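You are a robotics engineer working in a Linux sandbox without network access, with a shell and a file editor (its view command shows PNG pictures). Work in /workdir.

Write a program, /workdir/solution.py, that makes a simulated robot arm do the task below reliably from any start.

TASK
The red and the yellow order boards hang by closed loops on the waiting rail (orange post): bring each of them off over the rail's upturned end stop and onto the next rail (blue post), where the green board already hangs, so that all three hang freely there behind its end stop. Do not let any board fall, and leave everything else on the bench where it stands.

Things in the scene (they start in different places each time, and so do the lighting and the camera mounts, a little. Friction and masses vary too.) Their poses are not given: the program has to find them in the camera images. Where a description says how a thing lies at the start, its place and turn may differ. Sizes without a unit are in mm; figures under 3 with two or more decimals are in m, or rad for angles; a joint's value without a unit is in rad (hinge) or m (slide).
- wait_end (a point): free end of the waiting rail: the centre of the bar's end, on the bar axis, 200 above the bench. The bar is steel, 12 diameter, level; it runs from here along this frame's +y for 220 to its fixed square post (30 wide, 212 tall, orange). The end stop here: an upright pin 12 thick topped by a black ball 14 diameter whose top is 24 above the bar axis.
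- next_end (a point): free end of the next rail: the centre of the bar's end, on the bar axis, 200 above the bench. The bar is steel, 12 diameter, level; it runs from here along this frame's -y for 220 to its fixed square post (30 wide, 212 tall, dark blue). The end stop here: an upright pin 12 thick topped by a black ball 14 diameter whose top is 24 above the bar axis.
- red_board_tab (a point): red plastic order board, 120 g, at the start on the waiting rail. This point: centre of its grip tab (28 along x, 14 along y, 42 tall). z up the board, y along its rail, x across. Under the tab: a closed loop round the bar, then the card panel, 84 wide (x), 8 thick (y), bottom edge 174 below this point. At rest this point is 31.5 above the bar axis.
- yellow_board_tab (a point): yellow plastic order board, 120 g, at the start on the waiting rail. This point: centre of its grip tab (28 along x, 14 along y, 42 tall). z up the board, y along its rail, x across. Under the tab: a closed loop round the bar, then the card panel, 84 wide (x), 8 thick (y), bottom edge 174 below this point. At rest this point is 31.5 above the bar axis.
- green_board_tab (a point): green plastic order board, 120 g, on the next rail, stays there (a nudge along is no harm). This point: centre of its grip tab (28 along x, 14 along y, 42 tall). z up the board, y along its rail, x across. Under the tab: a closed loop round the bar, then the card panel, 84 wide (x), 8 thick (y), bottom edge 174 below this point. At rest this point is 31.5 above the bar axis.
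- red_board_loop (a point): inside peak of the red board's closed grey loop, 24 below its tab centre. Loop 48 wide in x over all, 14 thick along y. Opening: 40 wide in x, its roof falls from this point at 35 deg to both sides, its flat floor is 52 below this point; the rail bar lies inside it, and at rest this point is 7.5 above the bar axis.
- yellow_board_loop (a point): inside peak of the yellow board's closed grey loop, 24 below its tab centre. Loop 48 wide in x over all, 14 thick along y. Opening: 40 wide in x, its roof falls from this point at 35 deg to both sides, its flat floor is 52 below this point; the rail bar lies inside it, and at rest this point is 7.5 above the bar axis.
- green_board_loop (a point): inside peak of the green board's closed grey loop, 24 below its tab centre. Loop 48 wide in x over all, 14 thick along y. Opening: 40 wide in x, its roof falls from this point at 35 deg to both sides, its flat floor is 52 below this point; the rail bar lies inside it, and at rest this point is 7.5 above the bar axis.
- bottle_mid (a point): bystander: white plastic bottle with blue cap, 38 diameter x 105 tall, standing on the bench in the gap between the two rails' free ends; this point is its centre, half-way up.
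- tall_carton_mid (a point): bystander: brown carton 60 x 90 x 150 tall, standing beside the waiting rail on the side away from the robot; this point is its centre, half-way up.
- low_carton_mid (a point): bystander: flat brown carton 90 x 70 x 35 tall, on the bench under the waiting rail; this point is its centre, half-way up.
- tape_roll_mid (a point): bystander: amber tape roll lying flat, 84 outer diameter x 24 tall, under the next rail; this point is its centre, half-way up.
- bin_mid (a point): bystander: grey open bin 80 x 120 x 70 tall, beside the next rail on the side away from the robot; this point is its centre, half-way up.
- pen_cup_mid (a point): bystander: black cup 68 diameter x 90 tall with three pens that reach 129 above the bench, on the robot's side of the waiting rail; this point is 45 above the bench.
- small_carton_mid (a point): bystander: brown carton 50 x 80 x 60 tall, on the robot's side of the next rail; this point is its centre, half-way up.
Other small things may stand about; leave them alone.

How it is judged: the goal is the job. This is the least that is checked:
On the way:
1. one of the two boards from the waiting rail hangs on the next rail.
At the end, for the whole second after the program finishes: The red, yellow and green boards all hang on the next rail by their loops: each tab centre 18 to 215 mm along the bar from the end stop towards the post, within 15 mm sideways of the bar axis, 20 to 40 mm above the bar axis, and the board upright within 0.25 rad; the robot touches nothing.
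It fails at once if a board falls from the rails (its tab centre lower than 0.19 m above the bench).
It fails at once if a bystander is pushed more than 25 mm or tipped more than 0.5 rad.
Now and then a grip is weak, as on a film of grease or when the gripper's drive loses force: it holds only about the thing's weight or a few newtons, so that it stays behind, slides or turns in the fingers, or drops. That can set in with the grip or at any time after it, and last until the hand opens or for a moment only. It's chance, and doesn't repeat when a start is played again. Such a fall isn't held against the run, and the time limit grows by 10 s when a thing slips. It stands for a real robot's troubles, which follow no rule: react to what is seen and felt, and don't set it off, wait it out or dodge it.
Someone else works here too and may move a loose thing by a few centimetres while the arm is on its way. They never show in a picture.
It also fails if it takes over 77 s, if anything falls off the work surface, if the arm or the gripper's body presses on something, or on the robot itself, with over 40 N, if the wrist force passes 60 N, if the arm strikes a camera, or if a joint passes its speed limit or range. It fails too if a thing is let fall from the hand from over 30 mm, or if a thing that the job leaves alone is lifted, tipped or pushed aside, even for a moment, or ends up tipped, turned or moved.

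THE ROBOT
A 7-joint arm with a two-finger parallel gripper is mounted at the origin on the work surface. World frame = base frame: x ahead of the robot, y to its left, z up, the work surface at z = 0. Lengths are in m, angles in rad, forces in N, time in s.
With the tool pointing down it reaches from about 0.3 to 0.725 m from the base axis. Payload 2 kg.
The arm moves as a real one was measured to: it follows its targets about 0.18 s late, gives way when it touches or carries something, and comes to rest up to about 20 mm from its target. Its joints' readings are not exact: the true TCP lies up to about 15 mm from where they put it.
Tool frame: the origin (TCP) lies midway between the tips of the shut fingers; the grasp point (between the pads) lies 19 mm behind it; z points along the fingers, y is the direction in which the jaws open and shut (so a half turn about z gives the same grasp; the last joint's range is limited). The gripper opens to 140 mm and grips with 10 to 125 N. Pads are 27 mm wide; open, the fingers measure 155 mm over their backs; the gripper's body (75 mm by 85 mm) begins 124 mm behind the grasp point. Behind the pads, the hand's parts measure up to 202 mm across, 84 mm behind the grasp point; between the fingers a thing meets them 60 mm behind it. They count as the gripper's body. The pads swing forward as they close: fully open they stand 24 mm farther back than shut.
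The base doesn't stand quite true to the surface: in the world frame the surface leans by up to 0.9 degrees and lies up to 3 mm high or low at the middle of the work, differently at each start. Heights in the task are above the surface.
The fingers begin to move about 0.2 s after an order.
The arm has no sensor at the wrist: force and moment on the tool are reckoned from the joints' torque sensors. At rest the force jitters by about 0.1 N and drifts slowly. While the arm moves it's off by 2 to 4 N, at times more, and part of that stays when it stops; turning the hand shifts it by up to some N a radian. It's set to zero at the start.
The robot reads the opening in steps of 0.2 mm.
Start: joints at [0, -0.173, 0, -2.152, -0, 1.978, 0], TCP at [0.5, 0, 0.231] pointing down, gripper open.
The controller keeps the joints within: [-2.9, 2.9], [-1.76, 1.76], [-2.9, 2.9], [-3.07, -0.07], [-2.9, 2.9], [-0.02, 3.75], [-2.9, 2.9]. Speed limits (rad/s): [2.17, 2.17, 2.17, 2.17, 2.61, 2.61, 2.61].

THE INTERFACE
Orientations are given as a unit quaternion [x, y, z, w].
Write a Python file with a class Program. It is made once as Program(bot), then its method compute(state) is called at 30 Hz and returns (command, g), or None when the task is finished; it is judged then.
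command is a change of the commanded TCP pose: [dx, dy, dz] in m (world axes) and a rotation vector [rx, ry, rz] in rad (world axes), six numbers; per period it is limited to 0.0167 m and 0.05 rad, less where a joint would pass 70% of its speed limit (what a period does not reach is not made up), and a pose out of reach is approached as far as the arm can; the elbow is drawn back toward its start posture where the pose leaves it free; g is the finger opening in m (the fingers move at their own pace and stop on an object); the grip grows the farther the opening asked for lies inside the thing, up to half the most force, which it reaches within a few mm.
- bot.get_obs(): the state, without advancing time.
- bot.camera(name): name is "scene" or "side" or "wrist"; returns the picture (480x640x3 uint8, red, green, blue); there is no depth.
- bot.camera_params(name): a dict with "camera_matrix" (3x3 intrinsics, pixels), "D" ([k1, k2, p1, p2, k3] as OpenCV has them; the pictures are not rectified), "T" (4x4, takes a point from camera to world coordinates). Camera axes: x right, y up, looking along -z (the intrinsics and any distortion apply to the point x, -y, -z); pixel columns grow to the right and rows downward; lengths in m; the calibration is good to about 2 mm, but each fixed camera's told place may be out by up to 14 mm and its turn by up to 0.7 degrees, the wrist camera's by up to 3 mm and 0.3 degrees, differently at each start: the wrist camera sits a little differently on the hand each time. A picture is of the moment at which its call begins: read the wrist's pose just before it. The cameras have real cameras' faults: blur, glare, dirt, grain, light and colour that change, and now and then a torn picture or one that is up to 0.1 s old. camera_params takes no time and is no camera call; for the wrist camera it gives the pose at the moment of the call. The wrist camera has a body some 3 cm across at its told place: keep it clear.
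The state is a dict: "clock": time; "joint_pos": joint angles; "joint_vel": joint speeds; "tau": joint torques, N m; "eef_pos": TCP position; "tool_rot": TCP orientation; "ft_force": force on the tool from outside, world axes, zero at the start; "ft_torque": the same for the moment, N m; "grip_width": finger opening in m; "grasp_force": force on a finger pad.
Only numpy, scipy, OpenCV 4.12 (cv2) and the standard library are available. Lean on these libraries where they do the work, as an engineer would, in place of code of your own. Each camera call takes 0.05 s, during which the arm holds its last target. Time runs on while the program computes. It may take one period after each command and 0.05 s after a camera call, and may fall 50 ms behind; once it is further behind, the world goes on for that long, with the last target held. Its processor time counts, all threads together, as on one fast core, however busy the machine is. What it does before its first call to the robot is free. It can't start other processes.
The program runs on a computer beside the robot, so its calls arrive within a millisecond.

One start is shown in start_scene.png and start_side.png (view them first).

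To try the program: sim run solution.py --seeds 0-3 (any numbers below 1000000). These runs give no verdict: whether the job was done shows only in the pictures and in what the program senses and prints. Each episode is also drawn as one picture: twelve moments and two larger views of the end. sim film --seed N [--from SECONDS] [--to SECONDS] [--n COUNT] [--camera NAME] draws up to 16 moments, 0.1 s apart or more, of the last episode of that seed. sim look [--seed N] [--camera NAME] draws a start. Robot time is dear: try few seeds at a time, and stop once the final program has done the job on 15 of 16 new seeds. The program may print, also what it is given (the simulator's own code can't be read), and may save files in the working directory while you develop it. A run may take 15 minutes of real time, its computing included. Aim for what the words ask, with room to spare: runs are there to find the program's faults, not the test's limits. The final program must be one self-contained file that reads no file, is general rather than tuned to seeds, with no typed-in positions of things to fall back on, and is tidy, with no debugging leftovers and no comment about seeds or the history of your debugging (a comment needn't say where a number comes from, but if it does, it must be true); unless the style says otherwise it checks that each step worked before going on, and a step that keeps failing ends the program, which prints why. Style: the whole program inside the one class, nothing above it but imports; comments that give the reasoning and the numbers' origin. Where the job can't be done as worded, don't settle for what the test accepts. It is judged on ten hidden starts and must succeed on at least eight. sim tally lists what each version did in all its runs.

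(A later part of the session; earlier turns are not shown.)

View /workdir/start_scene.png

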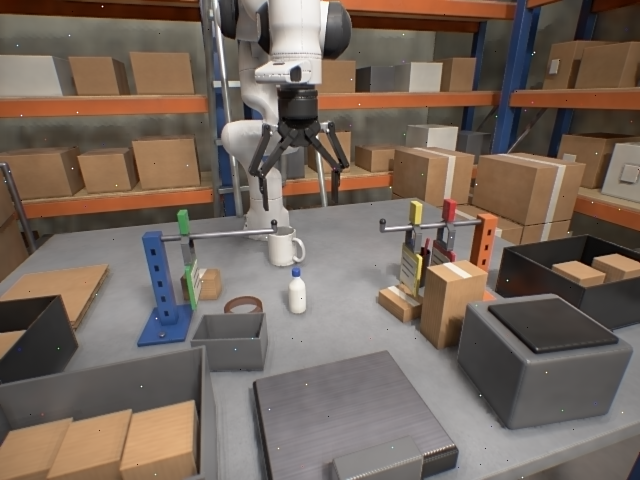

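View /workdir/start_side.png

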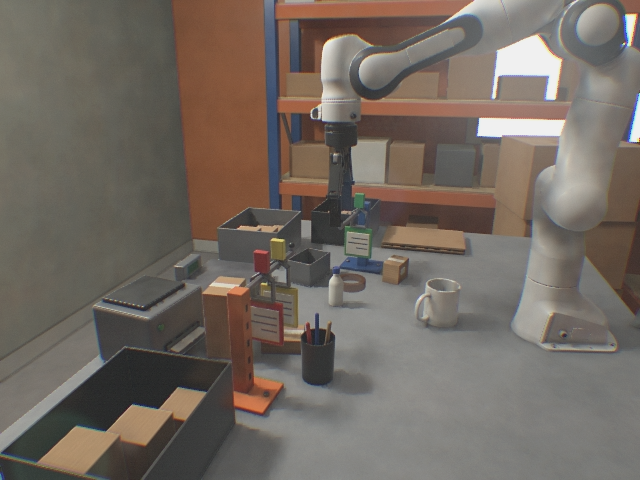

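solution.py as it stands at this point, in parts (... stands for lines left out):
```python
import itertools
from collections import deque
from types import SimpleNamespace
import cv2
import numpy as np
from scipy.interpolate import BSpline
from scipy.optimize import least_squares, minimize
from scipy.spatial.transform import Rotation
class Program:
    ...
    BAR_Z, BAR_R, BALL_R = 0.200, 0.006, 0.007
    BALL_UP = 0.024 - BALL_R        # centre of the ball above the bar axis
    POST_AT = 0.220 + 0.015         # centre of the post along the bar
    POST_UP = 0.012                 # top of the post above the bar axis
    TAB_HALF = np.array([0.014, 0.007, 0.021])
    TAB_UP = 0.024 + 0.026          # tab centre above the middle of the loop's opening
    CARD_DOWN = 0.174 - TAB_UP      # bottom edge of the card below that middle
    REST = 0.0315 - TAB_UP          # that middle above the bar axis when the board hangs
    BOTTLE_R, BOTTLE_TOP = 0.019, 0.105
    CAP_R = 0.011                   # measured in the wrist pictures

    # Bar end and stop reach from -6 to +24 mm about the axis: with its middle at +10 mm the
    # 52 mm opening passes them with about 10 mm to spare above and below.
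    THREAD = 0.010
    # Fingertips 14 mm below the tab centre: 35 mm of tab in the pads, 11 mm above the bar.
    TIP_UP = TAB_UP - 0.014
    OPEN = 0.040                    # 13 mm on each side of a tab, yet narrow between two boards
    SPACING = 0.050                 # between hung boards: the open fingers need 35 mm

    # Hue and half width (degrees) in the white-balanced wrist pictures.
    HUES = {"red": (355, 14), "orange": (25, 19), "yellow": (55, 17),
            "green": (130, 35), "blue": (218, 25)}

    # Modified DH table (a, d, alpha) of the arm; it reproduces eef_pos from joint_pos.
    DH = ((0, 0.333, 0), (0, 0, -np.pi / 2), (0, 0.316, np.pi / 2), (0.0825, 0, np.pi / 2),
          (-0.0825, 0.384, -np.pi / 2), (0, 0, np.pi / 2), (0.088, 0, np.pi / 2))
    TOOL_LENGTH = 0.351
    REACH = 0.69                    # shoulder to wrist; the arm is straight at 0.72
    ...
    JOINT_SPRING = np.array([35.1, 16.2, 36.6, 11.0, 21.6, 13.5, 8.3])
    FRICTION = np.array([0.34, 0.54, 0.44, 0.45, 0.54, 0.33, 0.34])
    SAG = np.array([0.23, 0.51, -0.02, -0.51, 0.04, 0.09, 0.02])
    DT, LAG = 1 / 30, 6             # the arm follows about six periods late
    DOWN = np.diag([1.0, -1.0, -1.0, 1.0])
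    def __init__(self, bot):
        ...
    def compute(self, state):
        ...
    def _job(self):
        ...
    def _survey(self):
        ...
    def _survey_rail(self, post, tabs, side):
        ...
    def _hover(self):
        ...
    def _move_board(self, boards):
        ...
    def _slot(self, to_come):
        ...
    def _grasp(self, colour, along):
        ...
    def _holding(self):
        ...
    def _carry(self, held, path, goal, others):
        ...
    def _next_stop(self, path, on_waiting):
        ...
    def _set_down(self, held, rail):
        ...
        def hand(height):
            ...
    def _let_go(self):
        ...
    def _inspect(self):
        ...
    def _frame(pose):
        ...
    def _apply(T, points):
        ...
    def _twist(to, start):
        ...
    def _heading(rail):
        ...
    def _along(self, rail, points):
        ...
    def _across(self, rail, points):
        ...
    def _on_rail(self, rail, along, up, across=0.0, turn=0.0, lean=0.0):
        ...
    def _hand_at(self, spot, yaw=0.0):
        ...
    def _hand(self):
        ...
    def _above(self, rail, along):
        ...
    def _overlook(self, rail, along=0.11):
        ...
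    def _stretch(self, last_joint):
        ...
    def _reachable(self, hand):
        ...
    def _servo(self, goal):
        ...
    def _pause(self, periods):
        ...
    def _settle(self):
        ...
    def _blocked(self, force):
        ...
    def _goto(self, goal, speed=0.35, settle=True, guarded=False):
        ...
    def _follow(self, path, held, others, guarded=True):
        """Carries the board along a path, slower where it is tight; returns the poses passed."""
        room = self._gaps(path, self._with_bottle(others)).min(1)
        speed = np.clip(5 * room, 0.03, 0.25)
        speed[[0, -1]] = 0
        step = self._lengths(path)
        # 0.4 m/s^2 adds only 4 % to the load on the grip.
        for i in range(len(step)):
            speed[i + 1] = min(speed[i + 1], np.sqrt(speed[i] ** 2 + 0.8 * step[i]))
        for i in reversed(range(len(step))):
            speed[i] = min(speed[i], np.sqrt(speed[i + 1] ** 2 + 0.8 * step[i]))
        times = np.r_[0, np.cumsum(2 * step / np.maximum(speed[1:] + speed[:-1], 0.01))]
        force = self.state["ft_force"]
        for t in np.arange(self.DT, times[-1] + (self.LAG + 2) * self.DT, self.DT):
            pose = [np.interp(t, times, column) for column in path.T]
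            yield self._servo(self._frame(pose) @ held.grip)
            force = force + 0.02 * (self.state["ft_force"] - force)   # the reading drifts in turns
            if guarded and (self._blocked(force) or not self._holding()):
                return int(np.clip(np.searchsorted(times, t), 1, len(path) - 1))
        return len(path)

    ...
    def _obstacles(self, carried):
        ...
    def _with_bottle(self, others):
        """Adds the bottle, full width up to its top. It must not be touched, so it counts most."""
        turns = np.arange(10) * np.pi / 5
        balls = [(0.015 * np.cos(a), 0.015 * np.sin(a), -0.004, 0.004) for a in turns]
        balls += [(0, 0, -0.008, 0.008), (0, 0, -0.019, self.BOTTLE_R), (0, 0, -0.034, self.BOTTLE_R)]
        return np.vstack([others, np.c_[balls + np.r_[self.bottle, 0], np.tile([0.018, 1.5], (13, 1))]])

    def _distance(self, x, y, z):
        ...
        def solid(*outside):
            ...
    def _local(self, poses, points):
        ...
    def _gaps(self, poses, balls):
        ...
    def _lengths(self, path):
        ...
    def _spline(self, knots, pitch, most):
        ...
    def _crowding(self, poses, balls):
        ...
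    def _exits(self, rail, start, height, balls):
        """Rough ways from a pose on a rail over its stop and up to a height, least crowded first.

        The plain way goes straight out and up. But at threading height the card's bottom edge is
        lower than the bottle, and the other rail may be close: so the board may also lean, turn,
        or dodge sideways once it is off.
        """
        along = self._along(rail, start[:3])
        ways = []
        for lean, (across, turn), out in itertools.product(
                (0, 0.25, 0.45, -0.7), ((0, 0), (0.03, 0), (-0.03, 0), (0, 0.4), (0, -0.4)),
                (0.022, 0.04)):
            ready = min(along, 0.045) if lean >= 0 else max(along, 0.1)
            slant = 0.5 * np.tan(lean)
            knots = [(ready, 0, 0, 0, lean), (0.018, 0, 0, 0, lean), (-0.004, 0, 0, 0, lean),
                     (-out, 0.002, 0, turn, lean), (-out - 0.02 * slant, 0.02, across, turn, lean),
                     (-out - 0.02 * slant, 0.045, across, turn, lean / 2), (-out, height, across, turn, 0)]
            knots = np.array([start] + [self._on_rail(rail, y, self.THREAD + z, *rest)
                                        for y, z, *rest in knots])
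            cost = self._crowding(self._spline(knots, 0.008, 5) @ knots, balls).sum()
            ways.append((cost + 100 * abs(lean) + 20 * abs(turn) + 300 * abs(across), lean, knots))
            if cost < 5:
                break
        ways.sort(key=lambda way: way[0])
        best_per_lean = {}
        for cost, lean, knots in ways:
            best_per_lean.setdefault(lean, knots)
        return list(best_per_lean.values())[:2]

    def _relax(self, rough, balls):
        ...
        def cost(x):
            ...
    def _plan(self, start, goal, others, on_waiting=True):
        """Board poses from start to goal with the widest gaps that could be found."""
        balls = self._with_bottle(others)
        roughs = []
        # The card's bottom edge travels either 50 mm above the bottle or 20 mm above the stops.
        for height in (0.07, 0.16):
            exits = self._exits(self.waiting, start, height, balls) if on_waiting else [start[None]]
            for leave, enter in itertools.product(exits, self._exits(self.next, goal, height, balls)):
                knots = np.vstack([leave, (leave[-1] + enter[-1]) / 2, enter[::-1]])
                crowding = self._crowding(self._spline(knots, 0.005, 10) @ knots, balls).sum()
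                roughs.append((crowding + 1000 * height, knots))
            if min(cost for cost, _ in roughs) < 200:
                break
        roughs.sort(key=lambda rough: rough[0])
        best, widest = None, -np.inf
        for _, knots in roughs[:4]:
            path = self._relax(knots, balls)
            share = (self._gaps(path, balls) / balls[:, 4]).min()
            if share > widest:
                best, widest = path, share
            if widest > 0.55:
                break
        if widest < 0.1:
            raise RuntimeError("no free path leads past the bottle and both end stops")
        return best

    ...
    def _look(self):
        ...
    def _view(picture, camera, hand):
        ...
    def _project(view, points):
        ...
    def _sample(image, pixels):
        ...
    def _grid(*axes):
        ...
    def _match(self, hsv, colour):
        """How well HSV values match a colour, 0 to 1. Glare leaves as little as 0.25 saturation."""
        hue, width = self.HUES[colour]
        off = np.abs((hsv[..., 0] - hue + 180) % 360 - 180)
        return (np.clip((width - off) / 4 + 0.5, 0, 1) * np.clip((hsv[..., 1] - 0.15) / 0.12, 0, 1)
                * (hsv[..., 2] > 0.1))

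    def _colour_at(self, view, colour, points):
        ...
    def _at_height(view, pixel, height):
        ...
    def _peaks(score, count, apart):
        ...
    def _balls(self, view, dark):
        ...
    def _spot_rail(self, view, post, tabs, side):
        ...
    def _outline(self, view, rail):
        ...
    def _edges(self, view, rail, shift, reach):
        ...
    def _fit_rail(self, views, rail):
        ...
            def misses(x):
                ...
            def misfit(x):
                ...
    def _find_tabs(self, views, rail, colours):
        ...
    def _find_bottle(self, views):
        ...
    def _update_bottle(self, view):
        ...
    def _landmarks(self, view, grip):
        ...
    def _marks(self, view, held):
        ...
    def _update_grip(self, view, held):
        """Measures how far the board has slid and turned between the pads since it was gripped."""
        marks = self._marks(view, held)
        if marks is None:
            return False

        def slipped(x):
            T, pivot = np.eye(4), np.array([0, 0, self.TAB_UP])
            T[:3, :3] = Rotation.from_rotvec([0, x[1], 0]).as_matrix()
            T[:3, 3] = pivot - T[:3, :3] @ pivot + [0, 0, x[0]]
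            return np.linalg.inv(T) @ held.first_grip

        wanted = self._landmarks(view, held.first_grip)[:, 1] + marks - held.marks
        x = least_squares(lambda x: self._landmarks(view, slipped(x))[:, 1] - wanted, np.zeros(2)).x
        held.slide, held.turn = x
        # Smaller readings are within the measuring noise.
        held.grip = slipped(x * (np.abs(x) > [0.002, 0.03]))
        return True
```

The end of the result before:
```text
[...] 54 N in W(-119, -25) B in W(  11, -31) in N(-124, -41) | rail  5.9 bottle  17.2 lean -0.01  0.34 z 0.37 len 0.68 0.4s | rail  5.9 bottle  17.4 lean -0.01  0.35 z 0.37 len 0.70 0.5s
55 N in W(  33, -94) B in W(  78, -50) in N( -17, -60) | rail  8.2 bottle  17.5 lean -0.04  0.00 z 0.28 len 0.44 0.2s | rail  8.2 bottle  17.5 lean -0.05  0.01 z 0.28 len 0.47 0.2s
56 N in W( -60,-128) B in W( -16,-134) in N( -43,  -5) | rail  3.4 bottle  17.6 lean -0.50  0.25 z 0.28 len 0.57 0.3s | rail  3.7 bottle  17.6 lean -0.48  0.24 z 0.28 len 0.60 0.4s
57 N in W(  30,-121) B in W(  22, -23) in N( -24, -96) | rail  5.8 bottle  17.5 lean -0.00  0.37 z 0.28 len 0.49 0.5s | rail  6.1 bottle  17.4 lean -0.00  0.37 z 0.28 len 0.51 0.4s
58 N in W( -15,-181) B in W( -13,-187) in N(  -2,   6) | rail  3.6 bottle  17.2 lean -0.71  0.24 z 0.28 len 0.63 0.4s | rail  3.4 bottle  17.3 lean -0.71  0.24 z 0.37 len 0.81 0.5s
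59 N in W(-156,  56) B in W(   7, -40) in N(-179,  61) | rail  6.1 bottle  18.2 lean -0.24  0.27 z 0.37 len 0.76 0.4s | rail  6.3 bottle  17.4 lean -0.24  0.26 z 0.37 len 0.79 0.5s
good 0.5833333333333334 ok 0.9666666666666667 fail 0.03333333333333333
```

```bash
cd /workdir && python3 - <<'E'
s=open('solution.py').read()
s=s.replace('THREAD = 0.010','THREAD = 0.011').replace('its middle at +10 mm','its middle at +11 mm').replace('about 10 mm to spare','about 9 mm to spare')
s=s.replace('[0.018, 1.5]','[0.013, 1.3]').replace('if cost < 5:','if cost < 60:').replace('if share > widest:','if share > widest + 0.05:')
s=s.replace('"orange": (25, 19), "yellow": (55, 17)','"orange": (22, 16), "yellow": (51, 14)')
s=s.replace('''        hue, width = self.HUES[colour]
''','''        hue, width = self.HUES[colour]
        if colour in ("orange", "yellow"):      # overexposure clips red first, which raises the hue
            hue = hue + 12 * np.clip((hsv[..., 2] - 0.85) / 0.15, 0, 1)
''')
open('solution.py','w').write(s)
E
export OMP_NUM_THREADS=1; python3 dev/t4.py | sed -n '1,12p;$p'
cat > dev/wrap.py <<'E'

import pickle as _pk, traceback as _tb
np.set_printoptions(precision=1,suppress=True,linewidth=200)
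_Base=Program
class Program(_Base):
    def __init__(s,bot):
        s.log=[];s.views=[];s.ev=[];s.tag='%.5f'%bot.camera_params('scene')['T'][0,3];print('tag',s.tag)
        super().__init__(bot)
    def P(s,*a): print('%.1f'%s.state['clock'],*a)
    def dump(s): _pk.dump((s.log,s.views,s.waiting,s.next,s.bottle),open('/workdir/dev/d2/%s.pkl'%s.tag,'wb'))
    def compute(s,st):
        try: r=super().compute(st)
        except Exception: _tb.print_exc();print(_tb.format_exc());r=None
        s.log.append(dict(st,err=s.error,goal=s.goals[-1]))
        if r is None: s.dump()
        return r
    def _view(s,p,c,h):
        s.views.append((p,c,h,s.state['clock']));return _Base._view(p,c,h)
    def _fit_rail(s,v,r):
        o=super()._fit_rail(v,r);x,a=s.fit_info;s.P('rail',o is not None,x[:5]*1e3,x[5:],(a.ravel()*100).astype(int),'spot %.2f'%s.spot_score);return o
    def _find_tabs(s,v,r,c):
        o=super()._find_tabs(v,r,c);s.P('tabs',{k:round(float(x)*1e3,1) for k,x in o.items()});return o
    def _find_bottle(s,v):
        o=super()._find_bottle(v)
        if len(v)>1 or (o is not None and np.linalg.norm(o-s.bottle)>.005): s.P('bottle',None if o is None else o*1e3,[round(a,2) for a,b in s.bottle_info[:3]])
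        return o
    def _plan(s,a,b,o,w=True):
        p=super()._plan(a,b,o,w);g=s._gaps(p,s._with_bottle(o))*1e3
        s.P('plan rail %.1f bottle %.1f lean %.2f %.2f z %.2f'%(g[:,:-13].min(),g[:,-13:].min(),p[:,4].min(),p[:,4].max(),p[:,2].max()));return p
    def _update_grip(s,v,h):
        o=super()._update_grip(v,h);s.P('grip',o,'slide %.1f turn %.3f w %.1f f %.0f'%(h.slide*1e3,getattr(h,'turn',0),s.state['grip_width']*1e3,s.state['grasp_force']),h.marks);return o
    def _follow(s,p,h,o,guarded=True):
        n=len(s.log);r=yield from super()._follow(p,h,o,guarded);L=s.log[n:]
        if L:
            F=np.array([l['ft_force'] for l in L]);s.P('leg',r,len(p),'err',np.abs([l['err'] for l in L]).max(0)*1e3,'dF',np.abs(F-F[0]).max(0))
        return r
    def _set_down(s,h,r):
        n=len(s.log);a=yield from super()._set_down(h,r);L=s.log[n:]
        z=(s._frame(s._on_rail(r,a,s.REST))@h.grip)[2,3]
        s.P('down at %.0f: lowest %.1f'%(a*1e3,(min(l['eef_pos'][2] for l in L)-z)*1e3));return a
E
mkdir -p dev/d2; cat > dev/go.sh <<'E'
cd /workdir; cat solution.py dev/wrap.py > dev/dbg.py; sim run dev/dbg.py --seeds $1
E
bash dev/go.sh 4
```

```text
 0 N in W(-232,-203) B in W(-208, -69) in N(  55,-125) | rail  8.1 bottle  61.0 lean -0.00  0.00 z 0.28 len 0.63 0.2s | rail  8.1 bottle  61.0 lean -0.00  0.00 z 0.28 len 0.66 0.2s
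 1 N in W(  19, -42) B in W(  18, -24) in N(   3, -18) | rail  6.1 bottle  11.4 lean -0.40  0.30 z 0.28 len 0.49 0.2s | rail  6.1 bottle  11.2 lean -0.40  0.30 z 0.28 len 0.52 0.2s
 2 N in W( -46,  -1) B in W(  19, -44) in N( -75,  19) | rail  6.4 bottle  13.2 lean -0.00  0.24 z 0.37 len 0.69 0.2s | rail  6.3 bottle  12.8 lean -0.00  0.24 z 0.37 len 0.72 0.2s
 3 N in W( -66, -92) B in W( -62, -11) in N(  25, -77) | rail  6.0 bottle  12.3 lean  0.00  0.27 z 0.28 len 0.48 0.3s | rail  6.1 bottle  12.3 lean  0.00  0.26 z 0.28 len 0.50 0.2s
 4 N in W( 105,-175) B in W( 130,-160) in N( -28,  -9) | rail  4.5 bottle  12.6 lean -0.47  0.00 z 0.28 len 0.58 0.6s | rail  4.3 bottle  12.6 lean -0.47  0.00 z 0.28 len 0.63 0.6s
 5 N in W( -58, -56) B in W( -83, -57) in N(  20,  15) | FAIL 0.3s | rail  3.1 bottle  12.2 lean -0.65  0.01 z 0.28 len 0.58 0.4s
 6 N in W( -81, -40) B in W( -59, -11) in N( -11, -34) | rail  5.9 bottle  12.4 lean -0.27  0.27 z 0.28 len 0.51 0.5s | rail  6.0 bottle  12.5 lean -0.27  0.27 z 0.28 len 0.54 0.6s
 7 N in W(  38, -94) B in W(  43, -19) in N(  12, -75) | rail  6.1 bottle  12.2 lean -0.00  0.29 z 0.28 len 0.49 0.2s | rail  5.8 bottle  12.3 lean -0.01  0.29 z 0.28 len 0.51 0.6s
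 8 N in W(  96, -90) B in W( 108, -94) in N( -11,   6) | rail  3.6 bottle  11.7 lean -0.65  0.01 z 0.28 len 0.56 0.4s | rail  3.7 bottle  12.2 lean -0.65  0.24 z 0.28 len 0.63 0.3s
 9 N in W( -57, -11) B in W( 191,   3) in N(-221,-114) | rail  8.3 bottle 130.3 lean -0.00  0.00 z 0.37 len 0.67 0.2s | rail  8.2 bottle 130.3 lean -0.00  0.00 z 0.37 len 0.70 0.2s
10 N in W(-104,-110) B in W(-101, -47) in N(  23, -58) | rail  8.1 bottle  12.9 lean -0.01  0.01 z 0.28 len 0.48 0.2s | rail  8.2 bottle  12.5 lean -0.01  0.00 z 0.28 len 0.51 0.2s
11 N in W( -47, -40) B in W(  -6, -47) in N( -40, -10) | rail  5.7 bottle  12.2 lean -0.35  0.25 z 0.28 len 0.56 0.5s | rail  5.7 bottle  12.2 lean -0.34  0.25 z 0.28 len 0.58 0.4s
good 0.7 ok 0.95 fail 0.05
seed 4: ran (49.58 s, 0.35 s of it while the program computed)
  peaks (forces smoothed over 0.04 s; joint_speed as a share of its limit): {'wrist_N': 3.68, 'joint_speed': 0.5}
  printed:
    tag 1.17836
    5.4 rail True [ 463.8  -57.7  203.3 2962.5   25.7] [-0.4 -0.1 -0.5 -0.   0.9  0.1] [100  91 100  79  95  91] spot 1.82
    5.4 tabs {'green': 181.4}
    5.4 tabs {'green': 181.4}
    10.7 rail True [532.4 143.4 204.9  41.3 -10.8] [-1.9  1.5  0.8 -0.8  0.8 -0.3] [100 100 100  58 100 100] spot 0.88
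    10.7 tabs {'red': 68.2, 'yellow': 159.7}
    10.7 tabs {'red': 68.2, 'yellow': 159.7}
    10.7 bottle [543.8 -33.  109.1] [0.9, 0.87, 0.83]
    12.3 tabs {'red': 68.5, 'yellow': 160.3}
    12.3 plan rail 8.2 bottle 13.5 lean -0.01 0.01 z 0.29
    12.6 tabs {'red': 68.7}
    16.0 grip True slide -0.1 turn 0.003 w 12.3 f 61 [322.1 183.1]
    19.8 leg 197 197 err [10.2  6.   4.3  4.5 12.7  7.8] dF [4.2 3.5 3.8]
    19.8 grip True slide -0.8 turn 0.007 w 12.3 f 61 [322.1 183.1]
    23.9 leg 128 128 err [2.4 2.6 3.5 3.1 4.9 4.5] dF [2.9 3.2 4.4]
    24.0 grip True slide -0.1 turn 0.039 w 12.3 f 61 [322.1 183.1]
    26.2 down at 120: lowest -1.0
    30.0 tabs {'yellow': 160.1}
    30.0 plan rail 8.3 bottle 13.4 lean -0.01 0.00 z 0.29
    30.3 tabs {'yellow': 159.8}
    34.1 grip True slide -0.1 turn 0.003 w 12.5 f 61 [320.2 174.2]
    36.6 leg 34 34 err [1.5 0.7 1.3 1.8 2.6 4. ] dF [2.4 2.7 1.5]
    36.7 grip True slide 0.0 turn -0.000 w 12.5 f 61 [320.2 174.2]
    40.0 leg 194 194 err [10.4  6.3  4.5  4.5 12.6 10.7] dF [2.3 2.6 3.6]
    40.1 grip True slide 0.3 turn -0.029 w 12.5 f 61 [320.2 174.2]
    43.2 leg 109 109 err [2.4 2.8 3.5 3.5 5.2 4.9] dF [2.7 4.1 3.2]
    43.2 grip True slide 1.1 turn -0.002 w 12.5 f 61 [320.2 174.2]
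    45.5 down at 60: lowest -1.0
    48.1 tabs {'red': 124.7, 'yellow': 62.7, 'green': 182.9}
    All three boards hang on the next rail: red at 125 mm, yellow at 63 mm, green at 183 mm
seed 4 drawn, picture: /workdir/pics/film_11_4.png
1 run
```

View /workdir/pics/film_11_4.png

```bash
cd /workdir && cat > dev/sv.py <<'E'
import pickle,sys,numpy as np,cv2
log,views,W,N,B=pickle.load(open('dev/d2/%s.pkl'%sys.argv[1],'rb'))
t0,t1=float(sys.argv[2]),float(sys.argv[3]);crop=len(sys.argv)>4
T=[]
for p,c,h,t in views:
    if t0<=t<=t1:
        im=p[...,::-1].copy()
        im=cv2.resize(im[140:360,240:360],None,fx=2,fy=2,interpolation=cv2.INTER_CUBIC) if crop else cv2.resize(im,(480,360))
        cv2.putText(im,'%.1f'%t,(2,16),0,.6,(0,255,255),2);T.append(im)
n=6 if crop else 3
while len(T)%n:T.append(T[0]*0)
cv2.imwrite('dev/a.png',np.vstack([np.hstack(T[i:i+n]) for i in range(0,len(T),n)]))
E
python3 dev/sv.py 1.17836 12.5 44 c
```

View /workdir/dev/a.png

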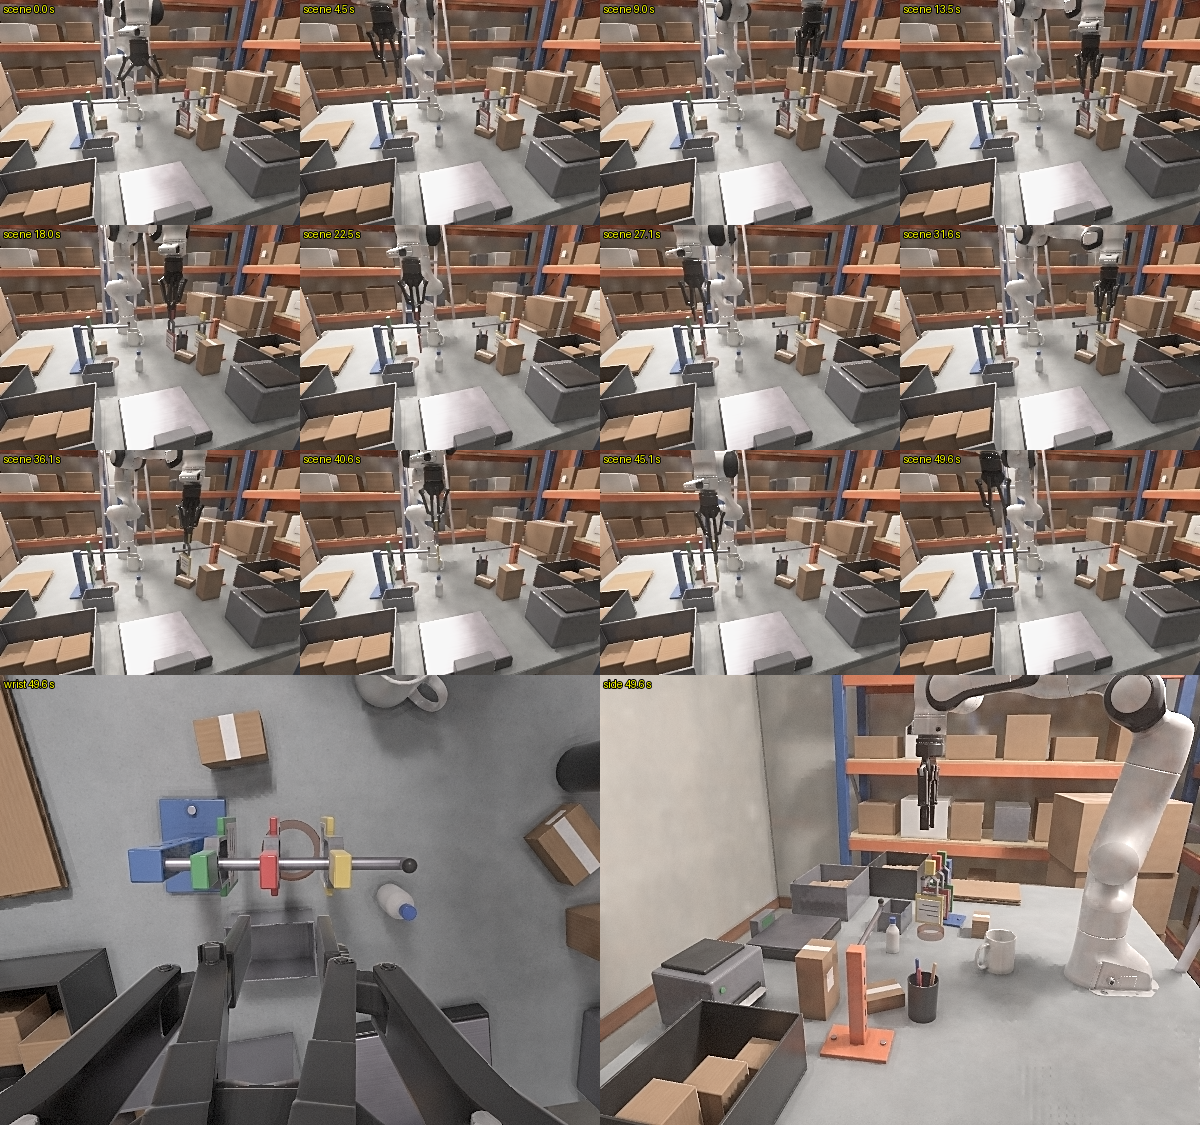

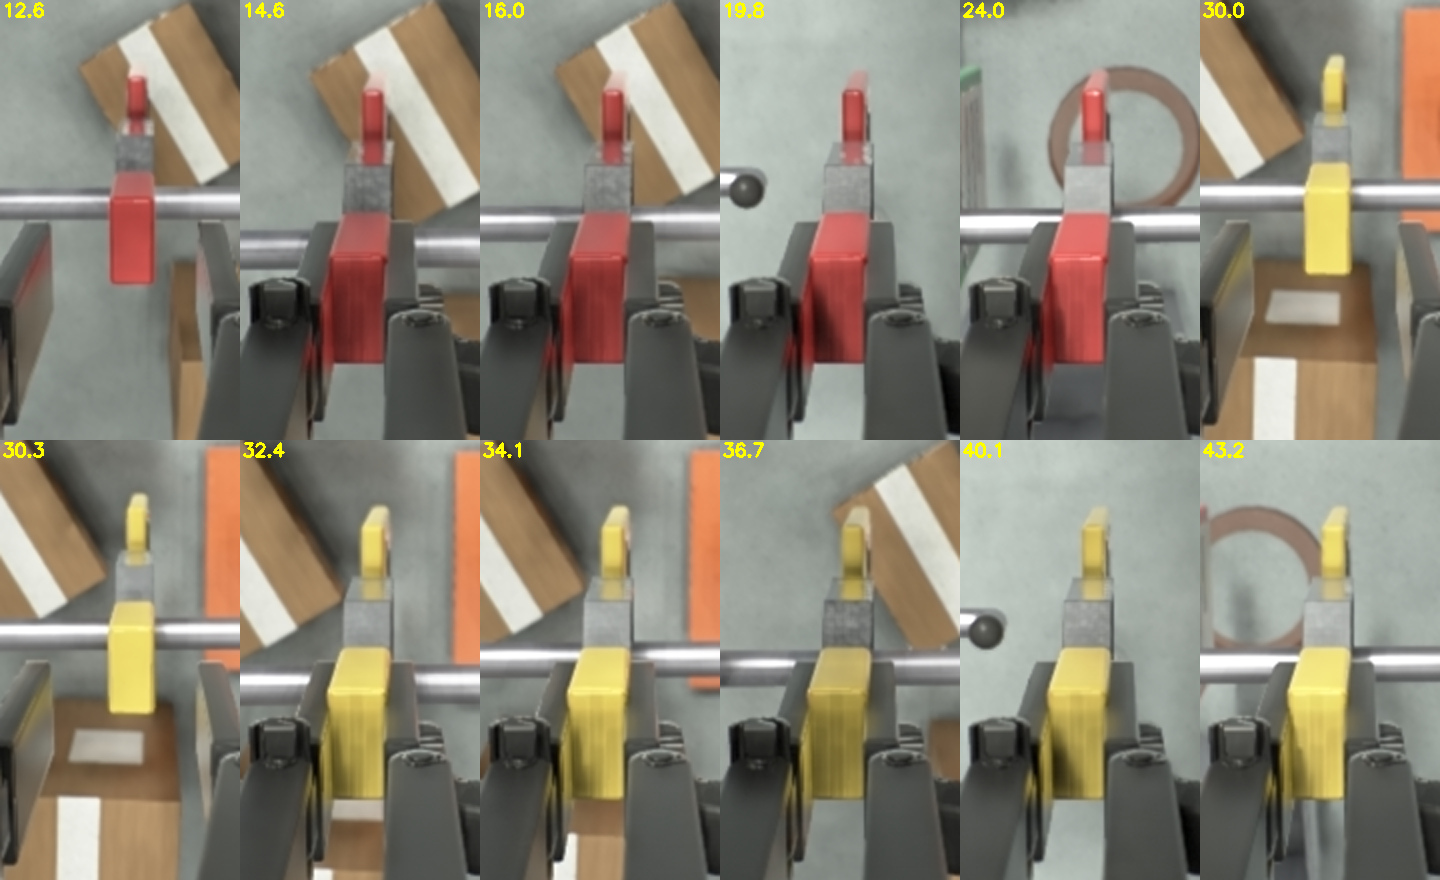

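```bash
cd /workdir && python3 - <<'E'
s=open('solution.py').read()
s=s.replace('''        speed[[0, -1]] = 0
        step = self._lengths(path)
        # 0.4 m/s^2 adds only 4 % to the load on the grip.
''','''        speed[[0, -1]] = 0
        step = self._lengths(path) + 1e-9
        # 0.4 m/s^2, along the path and in its bends, adds only 4 % to the load on the grip.
        heading = np.diff(path[:, :3], axis=0) / step[:, None]
        bend = np.linalg.norm(np.diff(heading, axis=0), axis=1) / step[1:]
        speed[1:-1] = np.minimum(speed[1:-1], np.sqrt(0.4 / (bend + 1e-9)))
''').replace('[0.002, 0.03]','[0.002, 0.06]')
open('solution.py','w').write(s)
E
bash dev/go.sh 0-2
```

```text
seed 0: ran (55.73 s, 0.51 s of it while the program computed)
  peaks (forces smoothed over 0.04 s; joint_speed as a share of its limit): {'wrist_N': 4.31, 'joint_speed': 0.46}
  printed:
    tag 1.15918
    5.1 rail True [ 534.6    0.5  209.3 2934.3   -2.3] [-2.  -0.4  0.1 -0.6  1.4  0.6] [75 70 79 87 58 95] spot 0.65
    5.1 tabs {'green': 175.1}
    5.1 tabs {'green': 175.1}
    9.9 rail True [579.7  11.4 209.  121.4   5.1] [-2.1  1.1  0.9 -0.3  0.6 -0.3] [100  45 100  58  87  62] spot 0.66
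    9.9 tabs {'red': 142.4, 'yellow': 68.8}
    9.9 tabs {'red': 142.4, 'yellow': 68.8}
    9.9 bottle [603.7 -33.1 114.2] [0.78, 0.7, 0.69]
    11.4 tabs {'red': 143.1, 'yellow': 70.1}
    11.4 plan rail 6.3 bottle 12.8 lean -0.00 0.26 z 0.38
    11.8 tabs {'yellow': 70.1}
    15.3 grip True slide -0.7 turn 0.005 w 11.9 f 62 [323.6 187.6]
    15.3 bottle [605.4 -28.2 114.2] [0.83]
    21.0 leg 276 276 err [ 8.7  4.1  2.7  7.8 12.9  7.4] dF [5.3 4.7 4.1]
    21.1 grip True slide -0.5 turn -0.000 w 11.9 f 62 [323.6 187.6]
    27.1 leg 187 187 err [2.8 1.8 2.6 3.7 4.  4. ] dF [2.8 2.8 3.3]
    27.2 grip True slide 0.5 turn 0.000 w 11.9 f 62 [323.6 187.6]
    29.4 down at 120: lowest -1.7
    32.3 tabs {'red': 142.6}
    32.3 plan rail 6.3 bottle 12.7 lean -0.00 0.26 z 0.38
    32.7 tabs {'red': 142.7}
    36.5 grip True slide 0.0 turn -0.000 w 11.9 f 62 [319.6 182.6]
    38.9 leg 30 30 err [1.2 1.7 1.4 4.3 3.2 3.3] dF [3.6 2.3 2.7]
    39.0 grip True slide 1.6 turn -0.015 w 11.9 f 62 [319.6 182.6]
    44.1 leg 265 265 err [ 8.9  3.7  2.8  4.7 13.1  6.3] dF [3.5 3.7 3.6]
    44.2 grip True slide 0.9 turn -0.010 w 11.9 f 62 [319.6 182.6]
    49.2 leg 167 167 err [2.8 1.9 2.5 3.2 4.2 4.3] dF [4.1 3.1 3.6]
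    49.2 grip True slide 0.9 turn -0.010 w 11.9 f 62 [319.6 182.6]
    51.4 down at 60: lowest -1.6
    54.1 tabs {'red': 61.4, 'green': 176.3}
    54.3 tabs {'red': 61.6, 'yellow': 124.5, 'green': 176.4}
    All three boards hang on the next rail: red at 62 mm, yellow at 124 mm, green at 176 mm
seed 1: ran (58.23 s, 0.47 s of it while the program computed)
  peaks (forces smoothed over 0.04 s; joint_speed as a share of its limit): {'wrist_N': 3.8, 'joint_speed': 0.46}
  printed:
    tag 1.17051
    5.6 rail True [ 542.3 -140.7  206.  3074.2   12. ] [-1.   0.1 -0.2 -0.2  1.1  0.1] [100  95  91  62 100  95] spot 0.97
    5.6 tabs {'green': 176.1}
    5.6 tabs {'green': 176.1}
    10.9 rail True [637.6 157.4 205.4 532.7  -8.5] [-3.4  1.3  1.6  0.   0.9  0.4] [100  79  95  70 100  79] spot 0.90
    10.9 tabs {'red': 56.8, 'yellow': 159.7}
    10.9 tabs {'red': 56.8, 'yellow': 159.7}
    10.9 bottle [494.5 -14.3 110.7] [0.95, 0.9, 0.89]
    12.5 tabs {'red': 56.6, 'yellow': 159.4}
    12.5 plan rail 8.1 bottle 60.0 lean -0.00 0.00 z 0.29
    12.8 tabs {'red': 56.8}
    16.2 grip True slide 0.5 turn 0.000 w 12.1 f 62 [327.6 177.6]
    20.6 leg 269 269 err [7.3 3.2 6.  3.6 6.3 6.6] dF [4.6 4.  3.1]
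    20.7 grip True slide -0.6 turn 0.002 w 12.1 f 62 [327.6 177.6]
    24.8 leg 128 128 err [2.7 3.  3.8 2.1 4.  6.4] dF [3.2 4.2 2.3]
    24.8 grip True slide -0.5 turn -0.000 w 12.1 f 62 [327.6 177.6]
    27.0 down at 120: lowest -1.8
    31.1 tabs {'yellow': 160.7}
    31.1 plan rail 8.2 bottle 60.0 lean -0.00 0.00 z 0.29
    31.4 tabs {'yellow': 160.1}
    34.9 grip True slide -29.4 turn 0.007 w 13.7 f 6 [325.7 176.7]
    The yellow board slipped on the waiting rail: gripping it afresh.
    36.5 down at 161: lowest -3.6
    38.2 tabs {'yellow': 156.6}
    38.2 plan rail 8.2 bottle 60.0 lean -0.01 0.00 z 0.29
    38.5 tabs {'yellow': 157.1}
    41.9 grip True slide 0.5 turn 0.000 w 12.3 f 61 [325.6 177.1]
    44.4 leg 32 32 err [1.2 1.3 1.  1.9 2.2 6.2] dF [2.7 2.5 2. ]
    44.4 grip True slide 0.5 turn 0.000 w 12.3 f 61 [325.6 177.1]
    48.7 leg 271 271 err [7.5 3.3 6.  3.  6.6 6.5] dF [2.7 3.2 4.4]
    48.8 grip True slide -0.6 turn 0.002 w 12.3 f 61 [325.6 177.1]
    51.8 leg 108 108 err [2.7 3.2 3.8 2.2 4.2 5. ] dF [1.9 3.6 2.7]
    51.9 grip True slide -0.1 turn 0.003 w 12.3 f 61 [325.6 177.1]
    54.1 down at 60: lowest -2.6
    56.8 tabs {'red': 125.3, 'yellow': 63.1, 'green': 177.1}
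    All three boards hang on the next rail: red at 125 mm, yellow at 63 mm, green at 177 mm
seed 2: ran (69.34 s, 0.96 s of it while the program computed)
  peaks (forces smoothed over 0.04 s; joint_speed as a share of its limit): {'wrist_N': 16.2, 'joint_speed': 0.53}
  printed:
    tag 1.17461
    5.5 rail True [ 465.9  -95.8  199.7 2897.3   13.8] [ 0.7 -0.2 -0.9  0.3  0.5  0. ] [ 83  95 100  66 100 100] spot 0.85
    5.5 tabs {'green': 175.5}
    5.5 tabs {'green': 175.5}
    10.8 rail True [ 453.8  -50.9  206.5 -113.2  -12.7] [ 1.3 -0.4  0.3  0.7 -1.2 -0.3] [91 66 75 95 83 70] spot 0.43
    10.8 tabs {'red': 153.7, 'yellow': 68.2}
    10.8 tabs {'red': 153.7, 'yellow': 68.2}
    10.8 bottle [468.1 -76.9 108.1] [0.83, 0.79, 0.74]
    12.4 tabs {'red': 155.2, 'yellow': 68.5}
    12.4 plan rail 5.0 bottle 11.3 lean -0.40 0.31 z 0.29
    12.8 tabs {'yellow': 68.5}
    16.3 grip True slide -0.2 turn 0.008 w 11.9 f 63 [319.6 181.6]
    21.4 leg 145 145 err [ 2.7  2.7  2.9  7.5  5.4 16.4] dF [2.7 2.2 2.7]
    21.5 grip True slide -2.4 turn 0.007 w 11.6 f 67 [319.6 181.6]
    28.3 leg 169 169 err [ 2.4  2.4  2.4  8.2  5.4 10.5] dF [3.6 4.9 3.2]
    28.3 grip True slide -2.8 turn -0.017 w 11.6 f 67 [319.6 181.6]
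    30.4 down at 120: lowest 2.0
    33.7 tabs {'red': 153.0}
    33.7 plan rail 5.0 bottle 11.4 lean -0.40 0.31 z 0.29
    34.1 tabs {'red': 153.1}
    37.5 grip True slide 0.3 turn 0.008 w 12.1 f 62 [292.6 182.6]
    40.1 leg 33 33 err [1.3 2.  1.3 4.  2.3 6.1] dF [2.2 2.6 3.6]
    40.2 grip True slide 26.5 turn 0.009 w 12.1 f 62 [292.6 182.6]
    The red board slipped on the waiting rail: gripping it afresh.
    42.0 down at 45: lowest 23.4
    44.0 tabs {'red': 45.3}
    44.0 plan rail 5.0 bottle 11.2 lean -0.39 0.31 z 0.29
    44.4 tabs {'red': 45.2}
    47.9 grip True slide 3.1 turn 0.004 w 11.9 f 63 [291.6 185.1]
    53.1 leg 144 144 err [ 2.8  5.   2.8 11.3  5.5 16.3] dF [3.1 2.6 2.5]
    53.2 grip True slide 27.0 turn 0.021 w 11.9 f 63 [291.6 185.1]
    55.2 leg 30 151 err [ 2.2  1.4  6.3  4.  10.  10. ] dF [2.7 2.6 6.3]
    The red board caught on something: backing off.
    56.4 leg 30 30 err [ 3.2  1.9 10.8 14.1 17.6  7.5] dF [ 2.2  2.2 11.4]
    56.5 grip True slide 28.2 turn 0.024 w 11.9 f 63 [291.6 185.1]
    57.8 leg 25 151 err [1.8 1.  2.1 4.7 4.  5.3] dF [1.2 2.1 2.8]
    The red board caught on something: backing off.
    58.8 leg 25 25 err [ 4.1  2.   3.9 18.1  5.7 11.5] dF [ 2.8  2.8 10.8]
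    58.9 grip True slide 29.5 turn 0.022 w 11.9 f 63 [291.6 185.1]
    61.6 leg 71 151 err [2.1 1.6 1.9 5.3 4.3 7.1] dF [3.7 2.9 4.1]
    The red board caught on something: backing off.
    64.1 leg 71 71 err [1.6 2.2 4.8 8.8 6.6 9.2] dF [ 6.2  5.2 11.7]
    64.2 grip True slide 30.7 turn 0.027 w 11.9 f 63 [291.6 185.1]
    68.0 leg 100 151 err [2.4 7.  1.9 8.9 4.8 7.8] dF [2.9 6.  4.2]
    Stopped at 68.0 s: the red board keeps catching on an end stop
seed 0 drawn, picture: /workdir/pics/film_14_0.png
seed 1 drawn, picture: /workdir/pics/film_14_1.png
seed 2 drawn, picture: /workdir/pics/film_14_2.png
3 run
```

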